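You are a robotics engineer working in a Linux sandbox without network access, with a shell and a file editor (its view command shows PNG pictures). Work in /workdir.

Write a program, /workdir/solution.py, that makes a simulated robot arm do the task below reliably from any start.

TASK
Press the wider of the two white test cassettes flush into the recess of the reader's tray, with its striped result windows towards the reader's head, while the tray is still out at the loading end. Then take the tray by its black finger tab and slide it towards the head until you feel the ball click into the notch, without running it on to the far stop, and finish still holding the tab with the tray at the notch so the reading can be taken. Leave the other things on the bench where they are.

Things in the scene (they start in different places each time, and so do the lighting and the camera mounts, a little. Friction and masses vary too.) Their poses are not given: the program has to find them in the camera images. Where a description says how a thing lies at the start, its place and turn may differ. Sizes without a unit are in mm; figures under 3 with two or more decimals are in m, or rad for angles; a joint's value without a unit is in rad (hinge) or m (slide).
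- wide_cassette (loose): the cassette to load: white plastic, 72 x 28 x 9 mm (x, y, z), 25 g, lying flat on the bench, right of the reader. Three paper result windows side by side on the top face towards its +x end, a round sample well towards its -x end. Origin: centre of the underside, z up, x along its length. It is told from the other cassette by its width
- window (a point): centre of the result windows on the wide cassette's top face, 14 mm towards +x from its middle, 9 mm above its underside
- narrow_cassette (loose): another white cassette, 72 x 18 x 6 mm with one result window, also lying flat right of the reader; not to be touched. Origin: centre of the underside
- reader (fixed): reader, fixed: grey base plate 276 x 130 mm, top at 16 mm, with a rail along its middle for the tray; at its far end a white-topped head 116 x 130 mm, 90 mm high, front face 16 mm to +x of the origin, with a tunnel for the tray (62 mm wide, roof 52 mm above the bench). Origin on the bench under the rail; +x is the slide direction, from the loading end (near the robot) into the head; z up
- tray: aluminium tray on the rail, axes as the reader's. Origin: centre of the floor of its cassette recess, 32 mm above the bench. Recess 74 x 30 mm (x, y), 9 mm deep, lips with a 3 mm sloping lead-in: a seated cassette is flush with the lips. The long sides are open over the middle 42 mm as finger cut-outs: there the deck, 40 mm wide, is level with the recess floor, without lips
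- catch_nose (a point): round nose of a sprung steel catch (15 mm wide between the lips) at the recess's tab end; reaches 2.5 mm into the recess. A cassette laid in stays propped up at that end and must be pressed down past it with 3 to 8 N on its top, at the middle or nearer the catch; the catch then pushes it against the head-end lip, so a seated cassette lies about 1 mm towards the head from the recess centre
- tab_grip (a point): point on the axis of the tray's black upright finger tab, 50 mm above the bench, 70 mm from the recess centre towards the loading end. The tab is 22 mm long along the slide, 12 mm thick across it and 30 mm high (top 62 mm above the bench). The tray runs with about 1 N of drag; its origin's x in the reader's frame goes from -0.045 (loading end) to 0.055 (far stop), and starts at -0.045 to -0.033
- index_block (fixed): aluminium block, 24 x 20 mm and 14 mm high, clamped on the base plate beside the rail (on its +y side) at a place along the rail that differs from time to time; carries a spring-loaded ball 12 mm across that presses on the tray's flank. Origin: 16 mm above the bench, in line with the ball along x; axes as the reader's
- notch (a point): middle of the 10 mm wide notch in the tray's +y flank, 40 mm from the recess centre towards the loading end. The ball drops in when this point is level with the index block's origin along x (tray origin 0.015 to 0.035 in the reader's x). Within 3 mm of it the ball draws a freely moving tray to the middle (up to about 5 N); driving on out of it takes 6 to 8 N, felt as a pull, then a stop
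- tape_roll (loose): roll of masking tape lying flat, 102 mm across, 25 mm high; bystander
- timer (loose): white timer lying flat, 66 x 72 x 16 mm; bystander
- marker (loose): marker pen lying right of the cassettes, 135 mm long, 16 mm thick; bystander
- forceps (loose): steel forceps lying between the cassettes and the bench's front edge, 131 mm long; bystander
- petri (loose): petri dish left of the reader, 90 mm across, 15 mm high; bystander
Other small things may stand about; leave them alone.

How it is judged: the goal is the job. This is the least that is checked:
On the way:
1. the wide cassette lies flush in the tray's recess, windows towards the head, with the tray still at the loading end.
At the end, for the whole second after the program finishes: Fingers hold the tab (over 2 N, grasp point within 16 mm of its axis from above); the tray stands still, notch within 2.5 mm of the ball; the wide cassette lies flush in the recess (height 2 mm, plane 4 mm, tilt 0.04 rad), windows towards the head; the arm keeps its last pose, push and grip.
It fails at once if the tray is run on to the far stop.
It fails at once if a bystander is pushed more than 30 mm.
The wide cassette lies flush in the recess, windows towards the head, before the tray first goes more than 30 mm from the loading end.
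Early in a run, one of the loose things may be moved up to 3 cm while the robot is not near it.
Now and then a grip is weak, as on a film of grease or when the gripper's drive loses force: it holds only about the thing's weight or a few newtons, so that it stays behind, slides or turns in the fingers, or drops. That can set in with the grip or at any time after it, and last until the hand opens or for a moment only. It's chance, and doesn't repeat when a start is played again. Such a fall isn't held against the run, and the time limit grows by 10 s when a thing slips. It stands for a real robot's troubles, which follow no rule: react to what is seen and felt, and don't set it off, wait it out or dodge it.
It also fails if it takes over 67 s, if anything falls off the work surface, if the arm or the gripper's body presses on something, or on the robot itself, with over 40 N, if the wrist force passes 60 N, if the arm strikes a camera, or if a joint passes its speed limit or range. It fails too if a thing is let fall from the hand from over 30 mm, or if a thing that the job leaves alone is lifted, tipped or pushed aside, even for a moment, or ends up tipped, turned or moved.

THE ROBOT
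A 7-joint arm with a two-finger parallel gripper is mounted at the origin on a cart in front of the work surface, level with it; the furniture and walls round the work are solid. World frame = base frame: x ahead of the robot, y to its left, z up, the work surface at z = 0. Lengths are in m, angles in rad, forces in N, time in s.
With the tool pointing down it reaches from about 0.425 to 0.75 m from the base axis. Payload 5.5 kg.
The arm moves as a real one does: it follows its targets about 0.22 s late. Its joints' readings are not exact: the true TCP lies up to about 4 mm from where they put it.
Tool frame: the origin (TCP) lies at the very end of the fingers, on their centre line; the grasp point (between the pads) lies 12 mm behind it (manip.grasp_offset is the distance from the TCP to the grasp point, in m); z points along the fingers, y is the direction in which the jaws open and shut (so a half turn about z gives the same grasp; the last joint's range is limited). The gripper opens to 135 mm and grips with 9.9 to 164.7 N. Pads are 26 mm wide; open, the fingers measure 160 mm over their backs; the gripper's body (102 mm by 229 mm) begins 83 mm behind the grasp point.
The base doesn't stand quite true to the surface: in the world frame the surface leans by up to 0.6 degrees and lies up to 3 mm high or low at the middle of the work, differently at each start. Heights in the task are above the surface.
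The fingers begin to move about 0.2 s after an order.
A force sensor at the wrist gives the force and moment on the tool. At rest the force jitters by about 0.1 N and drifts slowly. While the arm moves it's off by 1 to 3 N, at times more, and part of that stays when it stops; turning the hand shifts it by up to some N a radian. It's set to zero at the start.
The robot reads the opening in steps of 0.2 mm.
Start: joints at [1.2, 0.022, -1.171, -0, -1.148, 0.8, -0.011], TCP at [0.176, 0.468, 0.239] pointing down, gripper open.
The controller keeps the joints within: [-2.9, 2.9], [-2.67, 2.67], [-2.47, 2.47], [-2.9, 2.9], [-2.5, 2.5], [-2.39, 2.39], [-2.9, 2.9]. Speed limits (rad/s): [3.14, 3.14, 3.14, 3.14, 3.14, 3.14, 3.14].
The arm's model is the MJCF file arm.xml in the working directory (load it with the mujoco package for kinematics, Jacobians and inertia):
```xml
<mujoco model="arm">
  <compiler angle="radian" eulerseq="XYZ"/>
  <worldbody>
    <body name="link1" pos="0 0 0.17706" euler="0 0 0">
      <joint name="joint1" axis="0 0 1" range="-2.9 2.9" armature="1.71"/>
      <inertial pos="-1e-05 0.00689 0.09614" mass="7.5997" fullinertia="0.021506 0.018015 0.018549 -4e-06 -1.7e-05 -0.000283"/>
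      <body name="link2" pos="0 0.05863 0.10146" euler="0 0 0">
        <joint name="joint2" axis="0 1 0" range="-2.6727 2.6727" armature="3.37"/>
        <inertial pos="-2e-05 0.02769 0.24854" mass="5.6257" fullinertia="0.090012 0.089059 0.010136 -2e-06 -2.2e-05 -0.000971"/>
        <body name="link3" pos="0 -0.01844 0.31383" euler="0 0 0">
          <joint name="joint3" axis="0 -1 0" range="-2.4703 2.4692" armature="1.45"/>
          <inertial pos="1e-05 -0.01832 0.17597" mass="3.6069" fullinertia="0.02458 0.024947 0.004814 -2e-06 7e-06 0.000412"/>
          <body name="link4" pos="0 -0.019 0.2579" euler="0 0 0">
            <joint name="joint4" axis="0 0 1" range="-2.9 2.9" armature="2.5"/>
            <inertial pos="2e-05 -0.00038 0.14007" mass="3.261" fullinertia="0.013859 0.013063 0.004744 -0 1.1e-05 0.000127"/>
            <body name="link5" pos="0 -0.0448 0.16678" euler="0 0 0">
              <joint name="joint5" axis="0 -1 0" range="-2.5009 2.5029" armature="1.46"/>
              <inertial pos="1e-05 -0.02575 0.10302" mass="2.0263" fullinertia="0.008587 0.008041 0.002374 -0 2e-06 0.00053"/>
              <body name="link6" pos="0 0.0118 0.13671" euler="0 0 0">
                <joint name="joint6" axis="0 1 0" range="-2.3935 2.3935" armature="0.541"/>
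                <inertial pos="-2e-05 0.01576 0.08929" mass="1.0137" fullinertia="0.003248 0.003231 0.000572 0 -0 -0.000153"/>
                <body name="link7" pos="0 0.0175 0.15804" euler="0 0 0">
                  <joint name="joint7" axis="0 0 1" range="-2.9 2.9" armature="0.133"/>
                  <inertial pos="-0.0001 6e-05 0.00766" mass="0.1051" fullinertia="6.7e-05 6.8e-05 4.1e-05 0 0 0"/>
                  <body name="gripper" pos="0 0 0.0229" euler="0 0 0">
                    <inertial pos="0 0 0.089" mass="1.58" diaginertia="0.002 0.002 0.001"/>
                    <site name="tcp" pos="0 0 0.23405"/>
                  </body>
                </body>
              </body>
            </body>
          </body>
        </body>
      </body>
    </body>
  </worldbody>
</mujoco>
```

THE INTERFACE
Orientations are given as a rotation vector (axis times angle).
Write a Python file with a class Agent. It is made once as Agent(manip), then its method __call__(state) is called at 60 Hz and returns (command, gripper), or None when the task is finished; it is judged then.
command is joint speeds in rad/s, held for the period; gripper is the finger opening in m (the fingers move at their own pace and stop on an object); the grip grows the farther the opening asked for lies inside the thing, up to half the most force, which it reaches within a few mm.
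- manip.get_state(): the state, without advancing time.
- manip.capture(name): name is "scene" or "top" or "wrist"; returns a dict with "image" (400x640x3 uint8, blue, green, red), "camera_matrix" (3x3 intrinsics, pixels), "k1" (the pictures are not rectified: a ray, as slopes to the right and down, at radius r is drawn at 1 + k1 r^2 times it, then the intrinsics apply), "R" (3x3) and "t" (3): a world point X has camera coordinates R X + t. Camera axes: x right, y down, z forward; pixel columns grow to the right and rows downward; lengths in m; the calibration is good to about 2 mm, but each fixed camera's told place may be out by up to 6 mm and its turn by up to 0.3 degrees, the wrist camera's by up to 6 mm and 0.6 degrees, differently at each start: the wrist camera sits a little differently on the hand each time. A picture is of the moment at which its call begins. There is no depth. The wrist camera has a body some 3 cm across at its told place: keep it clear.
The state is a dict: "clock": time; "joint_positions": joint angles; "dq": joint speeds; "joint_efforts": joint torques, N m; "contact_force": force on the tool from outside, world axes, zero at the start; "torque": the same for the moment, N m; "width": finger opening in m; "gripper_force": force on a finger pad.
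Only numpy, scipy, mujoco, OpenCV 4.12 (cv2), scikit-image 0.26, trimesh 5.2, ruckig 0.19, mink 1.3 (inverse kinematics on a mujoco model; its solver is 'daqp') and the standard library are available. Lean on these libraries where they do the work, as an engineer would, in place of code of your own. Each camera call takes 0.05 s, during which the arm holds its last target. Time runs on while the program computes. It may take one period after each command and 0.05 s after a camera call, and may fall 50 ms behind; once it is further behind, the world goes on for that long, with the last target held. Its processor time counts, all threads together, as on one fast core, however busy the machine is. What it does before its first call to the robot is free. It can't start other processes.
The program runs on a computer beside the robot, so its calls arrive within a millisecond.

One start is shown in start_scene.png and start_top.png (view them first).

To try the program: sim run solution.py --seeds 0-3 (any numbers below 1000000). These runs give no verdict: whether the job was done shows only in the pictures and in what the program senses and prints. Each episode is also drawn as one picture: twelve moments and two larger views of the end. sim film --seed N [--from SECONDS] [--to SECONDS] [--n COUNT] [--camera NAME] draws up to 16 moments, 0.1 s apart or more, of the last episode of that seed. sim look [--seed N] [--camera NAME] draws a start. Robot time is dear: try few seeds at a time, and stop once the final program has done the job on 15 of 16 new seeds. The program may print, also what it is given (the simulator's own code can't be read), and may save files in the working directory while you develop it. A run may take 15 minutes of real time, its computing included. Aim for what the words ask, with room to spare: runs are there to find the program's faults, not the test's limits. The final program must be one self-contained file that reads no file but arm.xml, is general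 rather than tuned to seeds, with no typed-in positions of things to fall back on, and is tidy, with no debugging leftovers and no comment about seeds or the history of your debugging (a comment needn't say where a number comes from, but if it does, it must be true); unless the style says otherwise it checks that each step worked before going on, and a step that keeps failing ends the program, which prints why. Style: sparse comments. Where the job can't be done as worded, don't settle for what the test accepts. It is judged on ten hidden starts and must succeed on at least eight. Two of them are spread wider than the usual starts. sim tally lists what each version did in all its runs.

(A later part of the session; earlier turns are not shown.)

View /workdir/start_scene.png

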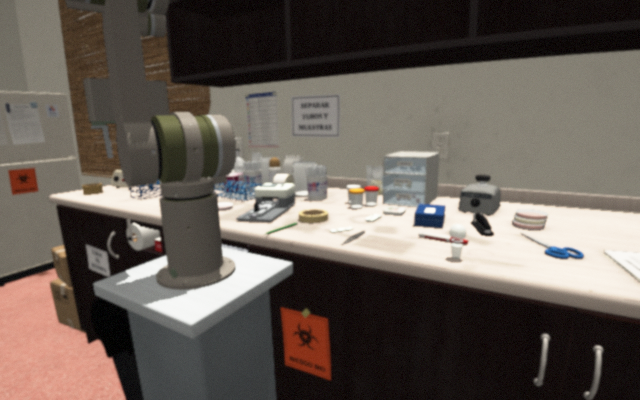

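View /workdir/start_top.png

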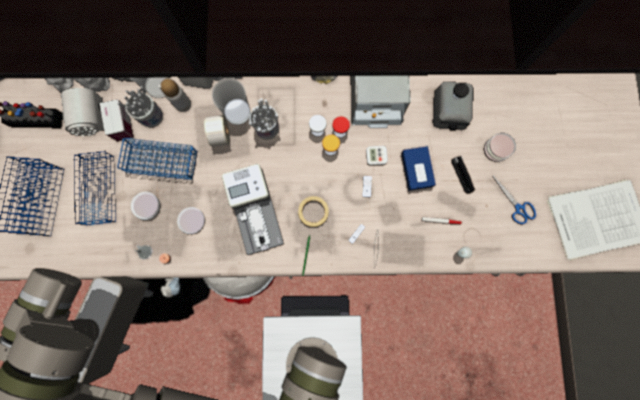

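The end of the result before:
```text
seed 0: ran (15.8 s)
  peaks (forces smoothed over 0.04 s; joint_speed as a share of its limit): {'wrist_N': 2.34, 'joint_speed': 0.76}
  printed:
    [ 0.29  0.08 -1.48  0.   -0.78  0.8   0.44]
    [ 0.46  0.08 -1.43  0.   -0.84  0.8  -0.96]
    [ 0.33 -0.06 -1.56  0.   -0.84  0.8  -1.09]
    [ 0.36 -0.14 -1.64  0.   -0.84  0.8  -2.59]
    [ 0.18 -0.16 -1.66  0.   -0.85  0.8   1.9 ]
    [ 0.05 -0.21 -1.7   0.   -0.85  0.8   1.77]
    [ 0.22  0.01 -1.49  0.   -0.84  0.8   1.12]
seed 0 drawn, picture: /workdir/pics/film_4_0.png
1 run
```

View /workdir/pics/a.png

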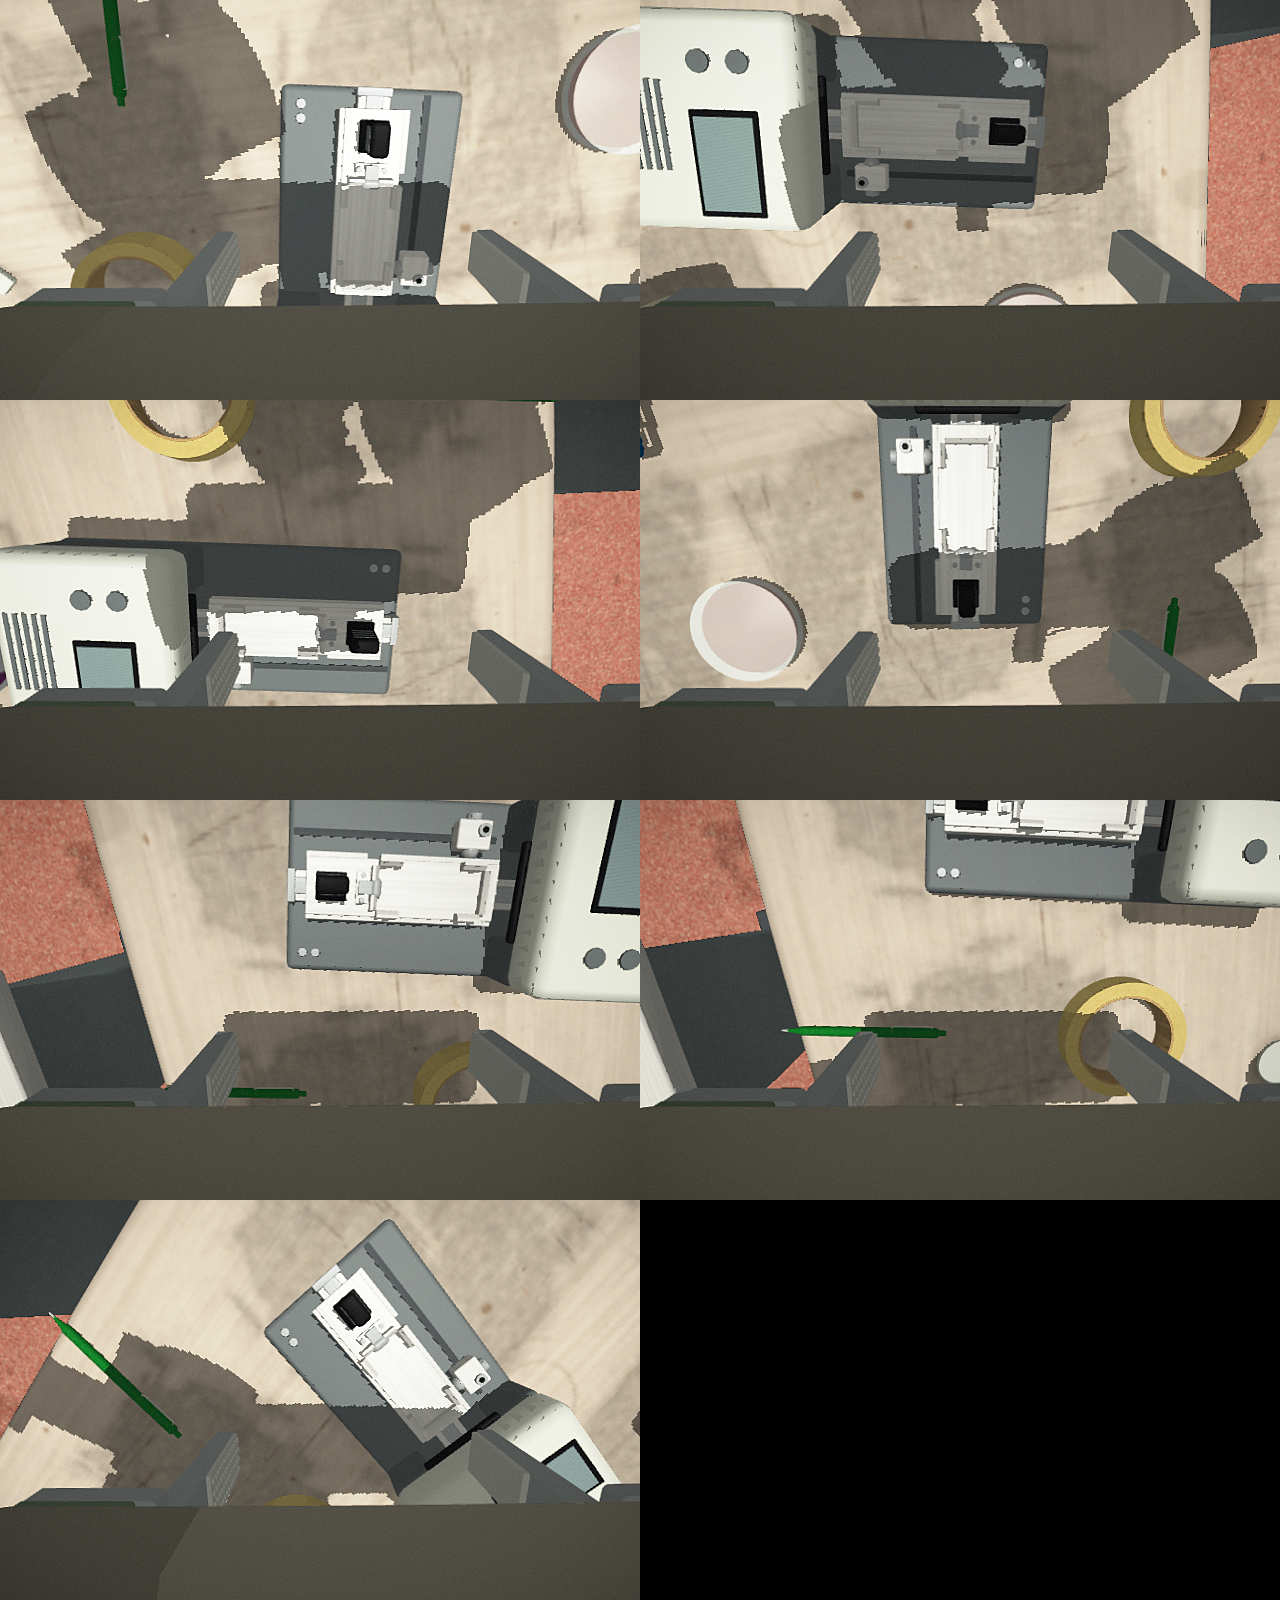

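```bash
cd /workdir; cat > dev/ba.py <<'E'
import pickle,glob,cv2,numpy as np
from scipy.optimize import least_squares
from scipy.spatial.transform import Rotation as Rot
np.set_printoptions(precision=4,suppress=True,linewidth=150)
P,log=pickle.load(open(sorted(glob.glob('/workdir/data/p2*'))[-1],'rb'))
obs={0:[(301,103),(301,118),(419,281)],1:[None,None,(221,182)],2:[(386,168),(374,168),None],3:[(385,212),(386,199),(265,46)],4:[(302,152),(315,152),(486,29)],5:[(301,72),(315,73),None],6:[(285,132),(293,142),(482,180)]}
O=[]
for i,l in obs.items():
    g=P[i]['image'].astype(float).mean(2)
    for k,u in enumerate(l):
        if u is None: continue
        r=6 if k<2 else 4
        w=g[u[1]-r:u[1]+r+1,u[0]-r:u[0]+r+1]
        yy,xx=np.mgrid[-r:r+1,-r:r+1]
        c=w[r-1:r+2,r-1:r+2].mean(); b=np.median(w[np.hypot(xx,yy)>r-.5])
        m=np.clip(((w-b)/(c-b)-.3)/.4,0,1)*(np.hypot(xx,yy)<r+.5)
        O.append((i,k,np.array([u[0]+(m*xx).sum()/m.sum(),u[1]+(m*yy).sum()/m.sum()])))
def proj(c,X,h):
    Y=X@c['R'].T+c['t']; Y=Rot.from_rotvec(h[3:]).apply(Y+h[:3]); s=Y[...,:2]/Y[...,2:]
    s=s*(1+c['k1']*(s**2).sum(-1,keepdims=True));K=c['camera_matrix'];return s*K[0,0]+K[:2,2]
def res(x): return np.concatenate([proj(P[i],x[6+3*k:9+3*k],x[:6])-u for i,k,u in O]+[x[:3]/.003*.2,x[3:6]/.005*.2])
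r=least_squares(res,np.r_[np.zeros(6),[.45,.15,.02]*3]);print(r.x,r.fun.round(2));h=r.x[:6]
for c in P[:3]:
    T=c['T'];print(T[:3,:3].T@(-c['R'].T@c['t']-T[:3,3]))
def rect(c,o,yaw,z,s=5000):
    x,y=np.meshgrid(np.arange(-.155,.025,1/s),np.arange(.07,-.07,-1/s))
    X=np.stack([x,y,0*x+z],-1).reshape(-1,3)@Rot.from_euler('z',yaw).as_matrix().T+o
    u=proj(c,X,h).reshape(*x.shape,2).astype(np.float32)
    im=cv2.remap(c['image'],u[...,0],u[...,1],cv2.INTER_CUBIC)
    for gx in range(-150,21,10):
        for gy in range(-70,71,10): cv2.circle(im,(int((gx+155)*s/1000),int((70-gy)*s/1000)),1 if gx%50 and gy else 2,(0,0,255),-1)
    return im
def hit(c,u,z):
    f=least_squares(lambda p:proj(c,np.r_[p,z],h)-u,[.5,.1]);return f.x
if __name__=='__main__':
    z0=r.x[8]-.017
    a,b=hit(P[1],(406,45),z0+.014),hit(P[1],(394,208),z0+.014);print(a,b,np.linalg.norm(a-b))
    d=b-a;yaw=np.arctan2(d[1],d[0])-np.pi/2;o=np.r_[(a+b)/2+.144*np.array([np.cos(yaw),np.sin(yaw)]),z0];print(o,yaw)
    im=[rect(P[i],o,yaw,.032) for i in (0,1,3,4)]
    cv2.imwrite('/workdir/pics/a.png',np.vstack([np.hstack(im[i:i+2]) for i in range(0,4,2)]))
E
python dev/ba.py
```

View /workdir/pics/a.png

```text
[ 0.0027  0.0056  0.0015  0.0013 -0.0065  0.0037  0.437   0.1403  0.0243  0.4468  0.1384  0.0241  0.5781  0.2084  0.0393] [ 0.04  0.12 -0.01  0.16 -0.1   0.29  0.03 -0.12 -0.03 -0.06 -0.08 -0.    0.12  0.07  0.18  0.1   0.02 -0.04 -0.13 -0.12 -0.14 -0.15 -0.12 -0.01
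  0.01  0.05  0.03  0.13  0.04 -0.03  0.09 -0.16  0.07 -0.28  0.18  0.38  0.1   0.05 -0.26  0.15]
[ 0.0795 -0.0191 -0.1948]
[ 0.0795 -0.0191 -0.1948]
[ 0.0795 -0.0191 -0.1948]
[0.4245 0.1289] [0.4452 0.2546] 0.12740185095322198
[0.577  0.1684 0.0073] -0.16337958264106645
```

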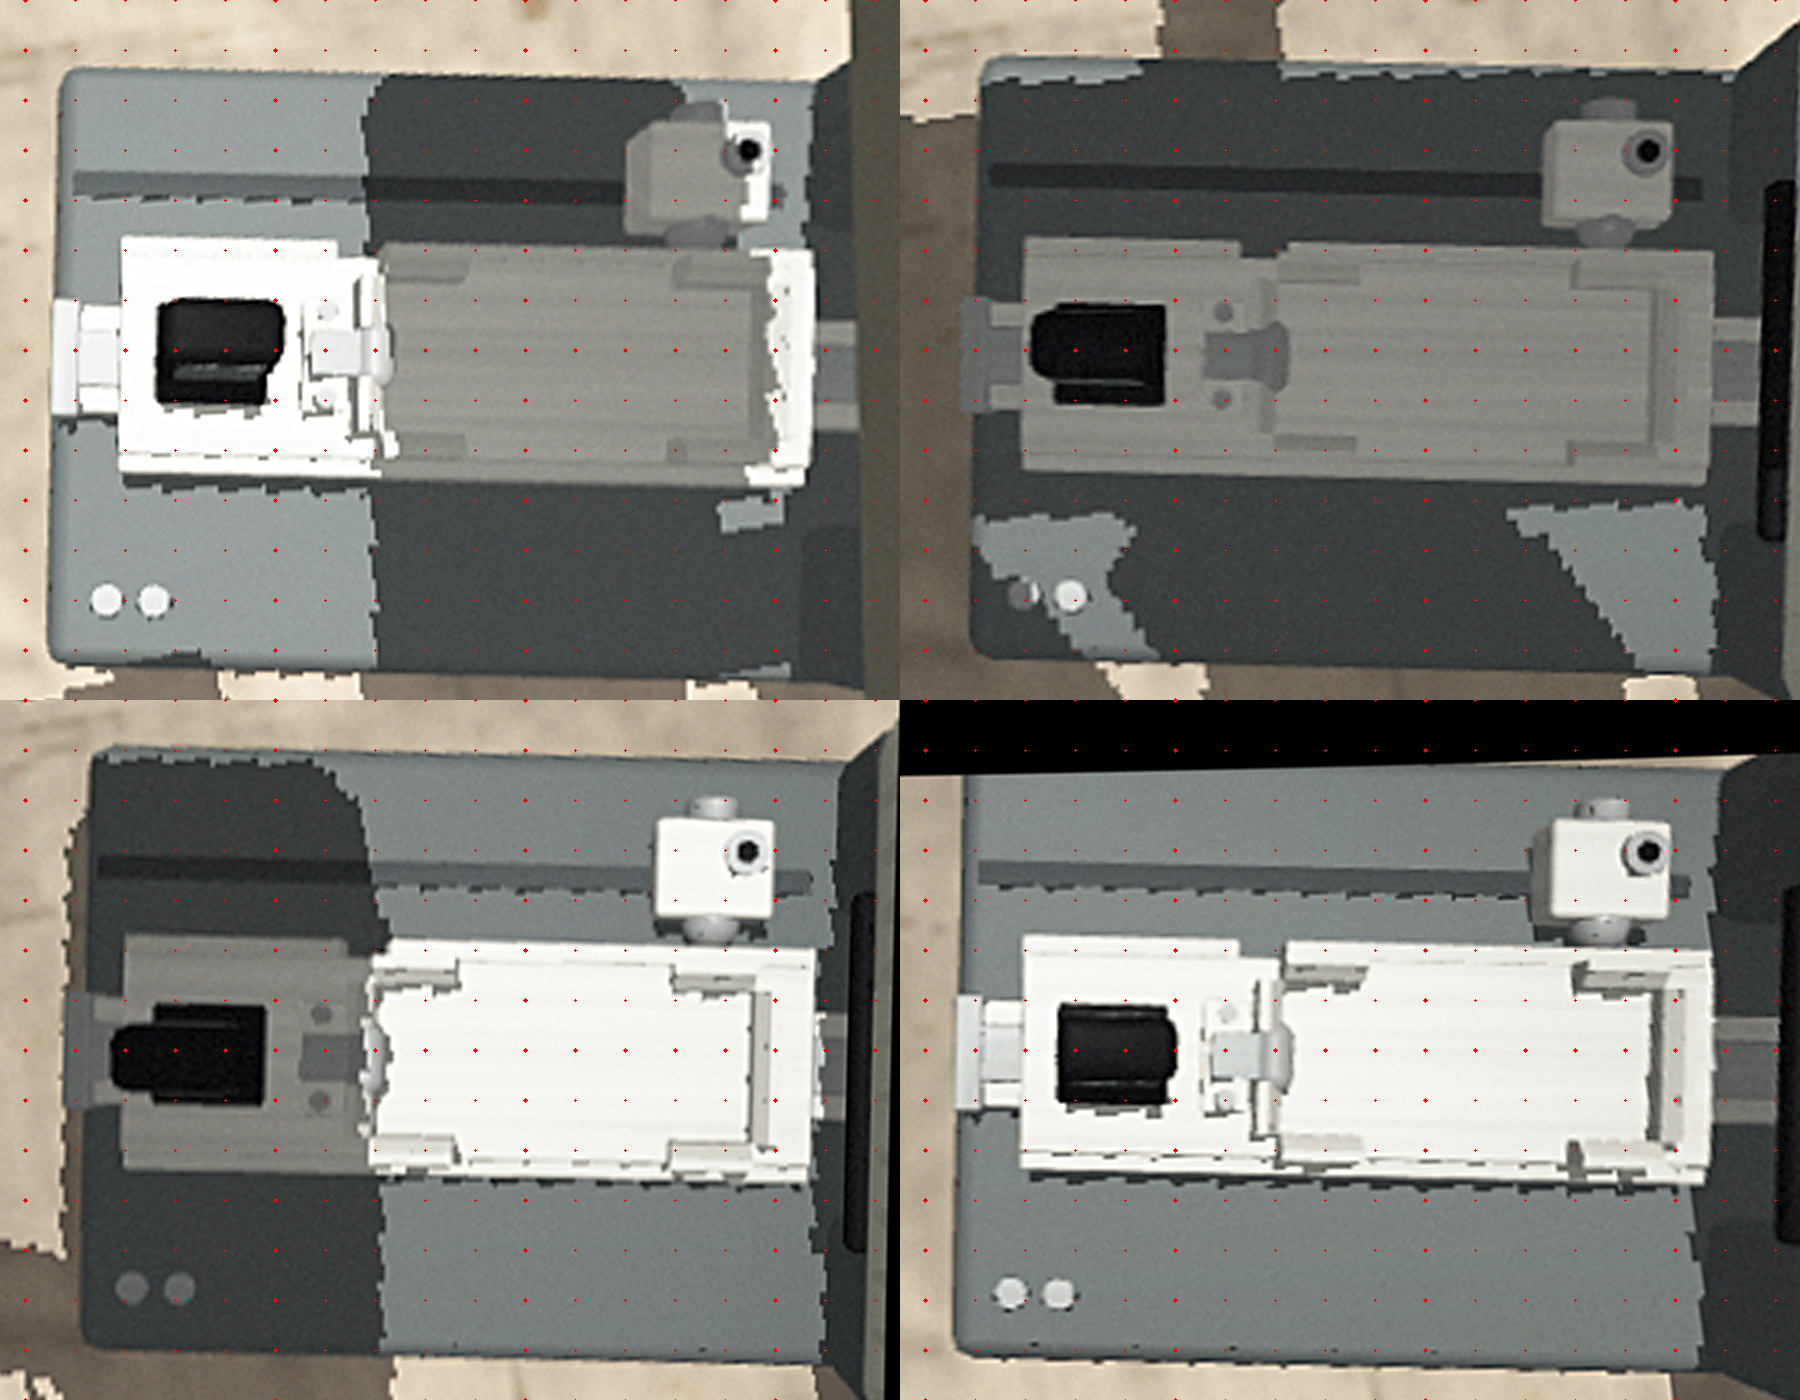

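```bash
cd /workdir; cat > dev/ba2.py <<'E'
from ba import *
P1,_=pickle.load(open(sorted(glob.glob('/workdir/data/p1*'))[-1],'rb'))
def plane(c,o,ex,ey,rx,ry,s=10000):
    x,y=np.meshgrid(np.arange(rx[0],rx[1],1000/s)/1000,np.arange(ry[0],ry[1],1000/s)/1000)
    X=o+x[...,None]*ex+y[...,None]*ey
    u=proj(c,X.reshape(-1,3),h).reshape(*x.shape,2).astype(np.float32)
    im=cv2.remap(c['image'],u[...,0],u[...,1],cv2.INTER_CUBIC)
    for gx in range(rx[0],rx[1],5):
        for gy in range(ry[0],ry[1],5): cv2.circle(im,(int((gx-rx[0])*s/1000),int((gy-ry[0])*s/1000)),1 if gx and gy else 2,(0,0,255),-1)
    return im
ims=[]
for i in (7,9):
    c=P1[i];T=c['T'];ims.append(plane(c,T[:3,3]+.013*T[:3,0],T[:3,1],T[:3,2],(-90,90),(-35,10)))
# well triangulation
f=least_squares(lambda X:np.r_[proj(P1[8],X,h)-(356.5,102.3),proj(P1[9],X,h)-(346.6,217.3),proj(P1[10],X,h)-(355,225.8)],[.42,-.17,0.01]);print(f.x,f.fun)
s=hit(P1[10],(356,179),f.x[2]);d=s-f.x[:2];print(np.linalg.norm(d));d=np.r_[d/np.linalg.norm(d),0]
ims.append(np.hstack([plane(P1[i],f.x,d,np.cross([0,0,1],d),(-25,65),(-20,20)) for i in (9,10)]))
cv2.imwrite('/workdir/pics/a.png',np.vstack(ims))
E
cd dev; python ba2.py | tail -2
```

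View /workdir/pics/a.png

```text
[ 0.4154 -0.1812  0.0155] [ 0.1346 -0.8961 -0.4599  0.1445 -0.6051  0.1218]
0.03448442604295737
```

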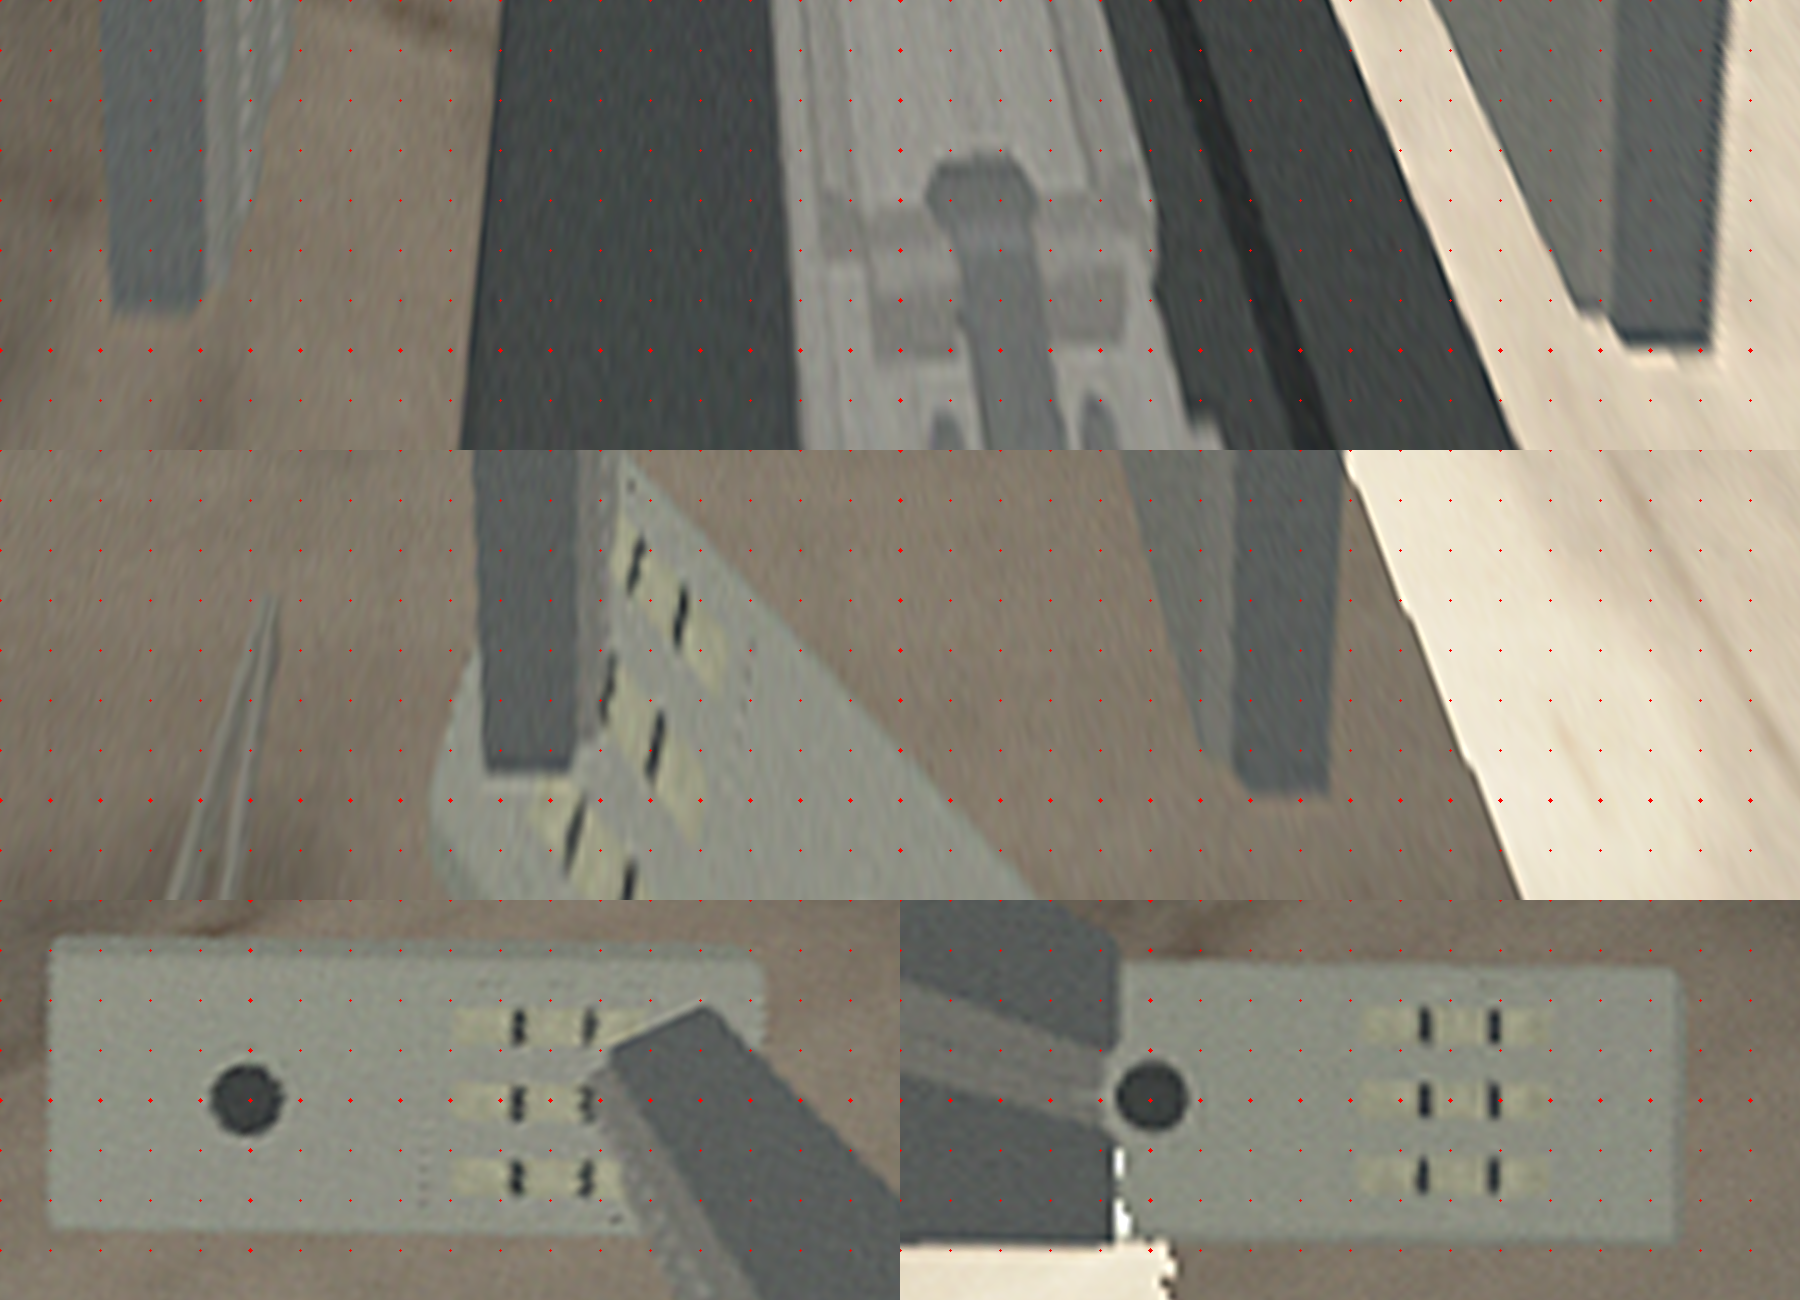

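```bash
cd /workdir; cat > dev/vision.py <<'E'
"""Load the wide cassette into the reader's tray and slide the tray to its notch."""
import cv2
import mink
import mujoco
import numpy as np
from ruckig import InputParameter, Ruckig, Synchronization, Trajectory
from scipy.ndimage import map_coordinates
from scipy.optimize import least_squares
from scipy.spatial.transform import Rotation
from skimage.feature import peak_local_max

MM = 1e-3
DT = 1 / 60

CASSETTE_WIDTH, CASSETTE_HEIGHT = 28 * MM, 9 * MM
# The sample well and the stripes of the three windows, from the middle of the top face.
MARKS = MM * np.array([(-16.2, 0, 0)] + [(x, y, 0) for x in (11, 18) for y in (-7.5, 0, 7.5)])
PLATE_TOP, RECESS_FLOOR = 16 * MM, 32 * MM
TAB_X, NOTCH_X, TAB_THICKNESS = -70 * MM, -40 * MM, 12 * MM

# Per part, in mm: lower and upper height of its sides, and outline pieces run anticlockwise.
OUTLINES = {
    "plate": (3, 13, [(0, 65, -136, 65), (-144, 57, -144, 18), (-144, -18, -144, -57), (-136, -65, 0, -65)]),
    "tray": (24, 31, [(5, 23.3, -32, 23.3), (-48, 23.3, -85, 23.3), (-88, 21, -88, 13), (-88, -13, -88, -21),
                      (-85, -23.3, 45, -23.3), (50, -21, 50, -13), (50, 13, 50, 21)]),
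    "block": (16, 30, [(-12, 36, -12, 28), (-12, 47, -12, 42), (12, 28, 12, 37)]),
}
# Finger outline in mm: half width, then distances from the pad's face at the tip and 35 mm up.
FINGER_HALF_WIDTH, FINGER_TIP, FINGER_BACK = 13, (4.5, 10.5), (12.0, 13.5)


def frame(position, angles=(0, 0, 0)):
    """Homogeneous transform from a position and roll, pitch, yaw."""
    T = np.eye(4)
    T[:3, :3] = Rotation.from_euler("xyz", angles).as_matrix()
    T[:3, 3] = position
    return T


def pose_of(T):
    return np.r_[T[:3, 3], Rotation.from_matrix(T[:3, :3]).as_euler("xyz")]


def apply(T, points):
    return np.asarray(points) @ T[:3, :3].T + T[:3, 3]


def sample(image, pixels):
    return map_coordinates(image, [pixels[..., 1], pixels[..., 0]], order=1, mode="nearest")


class View:
    """A picture with its camera model. `mount` corrects the told pose, in camera axes."""

    def __init__(self, shot, hand=None, opening=None, mount=np.zeros(6)):
        self.K, self.k1 = shot["camera_matrix"], shot["k1"]
        self.told = np.vstack([np.c_[shot["R"], shot["t"]], [0, 0, 0, 1]])
        self.hand, self.opening = hand, opening
        self.correct(mount)
        image = shot["image"].astype(np.float32) + 2
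        self.grey = image.mean(axis=2)
        # Green over red ignores shadows and sets grey and white things off from the wood.
        smooth = cv2.GaussianBlur(image, (0, 0), 0.7)
        self.tint = np.log(smooth[..., 1] / smooth[..., 2])

    def correct(self, mount):
        self.extrinsic = frame(mount[:3], mount[3:]) @ self.told
        self.eye = -self.extrinsic[:3, :3].T @ self.extrinsic[:3, 3]

    def project(self, points):
        local = apply(self.extrinsic, points)
        slopes = local[..., :2] / local[..., 2:]
        slopes *= 1 + self.k1 * (slopes ** 2).sum(axis=-1, keepdims=True)
        return slopes * np.diag(self.K)[:2] + self.K[:2, 2]

    def rectify(self, image, plane, xs, ys):
        """Resample on a grid in the xy plane of the frame `plane`; rows follow y."""
        x, y = np.meshgrid(xs, ys)
        pixels = self.project(apply(plane, np.stack([x, y, 0 * x], axis=-1))).astype(np.float32)
        return cv2.remap(image, pixels, None, cv2.INTER_LINEAR, borderMode=cv2.BORDER_REPLICATE)


def match_boxes(view, image, height, boxes, yaws, count):
    """Best (x, y, yaw) within reach for a pattern of boxes (x0, x1, half width in mm, shade)."""
    step = 3 * MM
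    xs, ys = np.arange(0.1, 1.0, step), np.arange(-0.8, 0.8, step)
    bench = view.rectify(image, frame((0, 0, height)), xs, ys)
    half = int(np.hypot(max(-boxes[0][0], boxes[0][1]), boxes[0][2]) * MM / step) + 1
    v, u = np.mgrid[-half:half + 1, -half:half + 1] * step / MM
    scores = []
    for yaw in yaws:
        x, y = u * np.cos(yaw) + v * np.sin(yaw), v * np.cos(yaw) - u * np.sin(yaw)
        template = np.full(x.shape, -1, np.float32)
        for x0, x1, half_width, shade in boxes:
            template[(x > x0) & (x < x1) & (abs(y) < half_width)] = shade
        scores.append(cv2.matchTemplate(bench, template, cv2.TM_CCOEFF_NORMED, mask=np.uint8(template >= 0)))
    scores = np.nan_to_num(scores, posinf=0, neginf=0)
    xs, ys = xs[half:-half], ys[half:-half]
    radius = np.hypot(*np.meshgrid(xs, ys))
    best = scores.max(axis=0) * ((radius > 0.35) & (radius < 0.8))
    peaks = peak_local_max(best, min_distance=12, num_peaks=count, threshold_abs=0.4, exclude_border=False)
    return [np.array([xs[c], ys[r], yaws[scores[:, r, c].argmax()]]) for r, c in peaks]


def spot_reader(top):
    boxes = [(-160, 60, 80, 0.8), (-144, 12, 65, 0.3), (-127, 11, 23, 1), (-120, -98, 10, 0)]
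    return match_boxes(top, top.grey, PLATE_TOP, boxes, np.radians(np.arange(-75, 76, 3)), 1)


def spot_cassettes(top):
    boxes = [(-48, 48, 26, 0), (-36, 36, 14, 1)]
    spots = match_boxes(top, top.tint, CASSETTE_HEIGHT, boxes, np.radians(np.arange(0, 180, 10)), 4)
    return [np.r_[spot[:2], CASSETTE_HEIGHT] for spot in spots]


def find_marks(view, height, extent=(0.12, 0.22)):
    """Where the rays to the wide cassette's marks cross a level plane, or None if it isn't seen."""
    step = 0.5 * MM
    ahead = view.hand[:3, 0] * 0.04
    plane = frame(np.r_[(view.eye + ahead)[:2], height], (0, 0, pose_of(view.hand)[5]))
    xs, ys = (np.arange(-e, e, step) for e in extent)
    shade = np.log(view.rectify(view.grey, plane, xs, ys))
    dy, dx = np.mgrid[-13:14, -13:14]
    radius = np.hypot(dx, dy) * step
    rim = cv2.erode(cv2.blur(shade, (3, 3)), np.uint8(abs(radius - 6 * MM) < step / 2))
    wells = peak_local_max(rim - cv2.blur(shade, (9, 9)), min_distance=14, threshold_abs=0.08, num_peaks=12)

    # Points of the plane are complex numbers here, so that a product turns and scales them.
    def ridge(points, along):
        left, middle, right = (sample(shade, np.stack([p.real, p.imag], axis=-1))
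                               for p in (points - 4 * along, points, points + 4 * along))
        return np.minimum(left, right) - middle

    stripes = (MARKS[1:] - MARKS[0]) @ [1, 1j, 0] / step
    turns = np.outer(np.arange(0.88, 1.19, 0.02), np.exp(1j * np.radians(np.arange(0, 360, 3)))).reshape(-1, 1)
    best_score, best = 0.07, None
    for r, c in wells:
        dark = np.clip((rim[r, c] - shade[r + dy, c + dx] - 0.08) / 0.2, 0, 1) * (radius < 6 * MM) + 1e-9
        well = c + 1j * r + np.average(dx + 1j * dy, weights=dark)
        scores = np.sort(ridge(well + turns * stripes, turns), axis=1)[:, :3].mean(axis=1)
        if scores.max() > best_score:
            best_score, best = scores.max(), (well, turns[scores.argmax(), 0])
    if best is None:
        return None
    well, turn = best
    centres = well + turn * stripes
    patch = turn * (dx + 1j * dy)[(abs(dx) <= 3) & (abs(dy) <= 6)]
    for _ in range(2):
        points = centres[:, None] + patch
        centres = np.average(points, axis=1, weights=np.clip(ridge(points, turn) - 0.04, 1e-6, None))
    points = np.r_[well, centres] * step
    view.score = best_score #DEV
    return apply(plane, np.c_[xs[0] + points.real, ys[0] + points.imag, np.zeros(len(points))])


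def fit_cassette(sightings, prior, spread):
    """Frame of the top face from (eye, marks) sightings, held to `prior` by `spread`; and the misfit."""
    def misses(change):
        marks = apply(prior @ frame(change[:3], change[3:]), MARKS)
        return np.ravel([(eye + (marks - eye) * (seen[:, 2:] - eye[2]) / (marks[:, 2:] - eye[2]) - seen)[:, :2]
                         for eye, seen in sightings])

    change = least_squares(lambda c: np.r_[misses(c) / (0.2 * MM), c / spread], np.zeros(6), x_scale=spread).x
    return prior @ frame(change[:3], change[3:]), np.sqrt(np.mean(misses(change) ** 2))


def flat_frame(marks):
    along = marks[1:].mean(axis=0) - marks[0]
    return frame(marks.mean(axis=0), (0, 0, np.arctan2(along[1], along[0]))) @ frame(-MARKS.mean(axis=0))


class Reader:
    """Reader pose, tray and block places and wrist camera mount, fitted to outlines together."""

    MOUNT, POSE, SLIDES = slice(0, 6), slice(6, 12), {"tray": 12, "block": 13}
    SPREAD = np.r_[[4 * MM] * 3, [0.006] * 3, 0.02, 0.02, 5 * MM, 0.006, 0.006, 0.1, 0.02, 0.02]
    CLEAR_ROWS = 285  # the gripper's body fills the rows below

    def __init__(self, spot):
        self.params = np.r_[np.zeros(6), spot[:2], 0, 0, 0, spot[2], -39 * MM, -15 * MM]

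    @property
    def mount(self):
        return self.params[self.MOUNT]

    @property
    def to_notch(self):
        return self.params[self.SLIDES["block"]] - self.params[self.SLIDES["tray"]] - NOTCH_X

    def frame(self, part, view=None, params=None):
        """Frame of a part; those of the reader have their origins at bench level."""
        if part == "fingers":
            return view.hand
        params = self.params if params is None else params
        T = frame(params[self.POSE][:3], params[self.POSE][3:])
        if part in self.SLIDES:
            T[:3, 3] += T[:3, 0] * params[self.SLIDES[part]]
        return T

    def pieces(self, part, view):
        """Silhouette of a part in its own frame, as (start, end) in mm."""
        if part == "fingers":
            x, pad = -FINGER_HALF_WIDTH, view.opening / MM / 2
            for y0, z0, y1, z1 in ((FINGER_TIP[1], 0, FINGER_TIP[0], 0), (FINGER_BACK[1], 35, FINGER_BACK[0], 2)):
                yield (x, pad + y0, z0), (x, pad + y1, z1)
                yield (x, -pad - y1, z1), (x, -pad - y0, z0)
            return
        eye = apply(np.linalg.inv(self.frame(part)), view.eye) / MM
        low, high, outline = OUTLINES[part]
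        for x0, y0, x1, y1 in outline:
            side_seen = (eye[0] - x0) * (y1 - y0) > (eye[1] - y0) * (x1 - x0)
            z = low if side_seen else high
            yield (x0, y0, z), (x1, y1, z)

    def probes(self, part, view):
        """Points on the silhouette, their pixels and the outward normals in the picture."""
        T = self.frame(part, view)
        points = MM * np.array([np.linspace(a, b, 10) for a, b in self.pieces(part, view)])
        pixels = view.project(apply(T, points))
        normals = np.gradient(pixels, axis=1)[..., ::-1] * [-1, 1]
        normals /= np.linalg.norm(normals, axis=-1, keepdims=True)
        seen = ((pixels > 4) & (pixels < (view.grey.shape[1] - 4, self.CLEAR_ROWS))).all(axis=-1)
        return points[seen], pixels[seen], normals[seen]

    @staticmethod
    def contrast(part, view, pixels, normals):
        """How much it looks like the part's edge; about 1 on a good one."""
        if part in ("plate", "fingers"):
            return (sample(view.tint, pixels - normals) - sample(view.tint, pixels + normals)) / 0.08
        inside, outside = sample(view.grey, pixels - 0.7 * normals), sample(view.grey, pixels + 0.7 * normals)
        return (inside - outside) / 60

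    def find_edges(self, part, view, reach):
        points, pixels, normals = self.probes(part, view)
        offsets = np.arange(-reach, reach + 0.1, 0.25)
        contrast = self.contrast(part, view, pixels[:, None] + offsets[:, None] * normals[:, None], normals[:, None])
        peak = contrast.max(axis=1, keepdims=True)
        near = abs(offsets - offsets[contrast.argmax(axis=1), None]) < 2
        shift = np.average(near * offsets, axis=1, weights=near * np.clip(contrast - peak / 2, 1e-9, None))
        found = peak[:, 0] > 0.25
        return points[found], (pixels + shift[:, None] * normals)[found], normals[found]

    def scan(self, part, views, reach):
        """Place a sliding part where its outline matches best; False if it matches nowhere."""
        shifts = np.arange(-reach, reach, 0.1 * MM)
        votes = []
        for view in views:
            points, pixels, normals = self.probes(part, view)
            moved = view.project(apply(self.frame(part), points + shifts[:, None, None] * [1, 0, 0]))
            travel = moved[-1] - moved[0]
            ends = abs((travel * normals).sum(axis=1)) > 0.7 * np.linalg.norm(travel, axis=1)
            votes.append(np.tanh(self.contrast(part, view, moved[:, ends], normals[ends])))
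        score = np.hstack(votes).mean(axis=1)
        self.score = score.max() #DEV
        if score.max() < 0.3:
            return False
        near = abs(shifts - shifts[score.argmax()]) < 1.2 * MM
        self.params[self.SLIDES[part]] += np.average(shifts, weights=near * np.clip(score - score.max() / 2, 0, None))
        return True

    def refine(self, views, parts, reach, prior):
        """One round of edge search and least squares; gives each part's share of fitting edge points."""
        edges = [(part, view, *self.find_edges(part, view, reach)) for part in parts for view in views]

        def misses(params):
            for view in views:
                view.correct(params[self.MOUNT])
            return [((view.project(apply(self.frame(part, view, params), points)) - pixels) * normals).sum(axis=1)
                    for part, view, points, pixels, normals in edges]

        def cost(params):
            scale = reach / 6
            miss = np.concatenate(misses(params)) / scale
            return np.r_[np.sign(miss) * np.sqrt(np.log1p(miss ** 2)), (params - prior) / self.SPREAD]

        self.params = least_squares(cost, self.params, x_scale=self.SPREAD, max_nfev=12, ftol=1e-4).x
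        self.misses = [(e[0], e[2], m) for e, m in zip(edges, misses(self.params))] #DEV
        shares = [np.sum(abs(miss) < 1) / max(len(self.probes(part, view)[0]), 1)
                  for (part, view, *_), miss in zip(edges, misses(self.params))]
        return np.reshape(shares, (len(parts), -1)).mean(axis=1)

    def fit(self, views):
        prior = self.params.copy()
        for reach in (22, 10, 4):
            self.refine(views, ("fingers", "plate"), reach, prior)
        if not (self.scan("tray", views, 10 * MM) and self.scan("block", views, 15 * MM)):
            return False
        for reach in (4, 2.5):
            shares = self.refine(views, ("fingers", *OUTLINES), reach, prior)
        self.shares = shares #DEV
        return shares.min() > 0.45
E
cat > dev/t1.py <<'E'
from vision import *
import pickle,glob,time
np.set_printoptions(precision=4,suppress=True,linewidth=170)
P1,_=pickle.load(open(sorted(glob.glob('/workdir/data/p1*'))[-1],'rb'))
P2,_=pickle.load(open(sorted(glob.glob('/workdir/data/p2*'))[-1],'rb'))
FL=np.diag([-1,1,-1,1.])
V=lambda c:View(c,c['T']@FL,c['st']['width'])
t=time.process_time();top=V(P1[0]);sp=spot_reader(top);print(sp,time.process_time()-t);print(spot_cassettes(top),time.process_time()-t)
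for sel in ([P2[0],P2[1]],[P2[1],P2[6]],[P2[i] for i in (0,1,3,4,6)]+[P1[3]]):
    t=time.process_time();r=Reader(sp[0]);vs=[V(c) for c in sel];print(r.fit(vs),r.shares,r.params,time.process_time()-t)
for part,pts,m in r.misses:
    print(part,len(m),np.array([np.median(m[i:i+10]) for i in range(0,len(m),10)]).round(2))
S=[]
for i in (3,8,9,10):
    v=V(P1[i]);v.correct(r.mount);t=time.process_time();m=find_marks(v,.015);print(i,None if m is None else (v.score,pose_of(flat_frame(m))),time.process_time()-t)
ims=[]
for v,c in zip(vs[:4],sel):
    im=cv2.resize(c['image'],None,fx=3,fy=3,interpolation=cv2.INTER_CUBIC)
    for p in ('fingers',*OUTLINES):
        for u,n in zip(*r.probes(p,v)[1:]): cv2.line(im,tuple(np.int32(u*3+1.5)),tuple(np.int32(u*3+1.5+n*5)),(0,0,255))
    ims.append(im[:920,540:1560])
cv2.imwrite('/workdir/pics/a.png',np.vstack([np.hstack(ims[i:i+2]) for i in range(0,4,2)]))
E
cd dev; OMP_NUM_THREADS=1 python t1.py
```

View /workdir/pics/a.png

```text
[array([ 0.577 ,  0.169 , -0.1571])] 0.68140541
[array([ 0.421, -0.179,  0.009]), array([ 0.523, -0.155,  0.009]), array([0.661, 0.184, 0.009]), array([ 0.61 , -0.35 ,  0.009])] 1.1562254410000001
True [1.     0.8875 1.     0.85  ] [ 0.0021  0.0061 -0.0005 -0.0001 -0.003  -0.005   0.5754  0.1643  0.0063  0.0025 -0.0143 -0.1955 -0.0416 -0.0115] 0.12187379799999998
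Traceback (most recent call last):
  File "/workdir/dev/t1.py", line 10, in <module>
    t=time.process_time();r=Reader(sp[0]);vs=[V(c) for c in sel];print(r.fit(vs),r.shares,r.params,time.process_time()-t)
                                                                                 ^^^^^^^^
AttributeError: 'Reader' object has no attribute 'shares'
```

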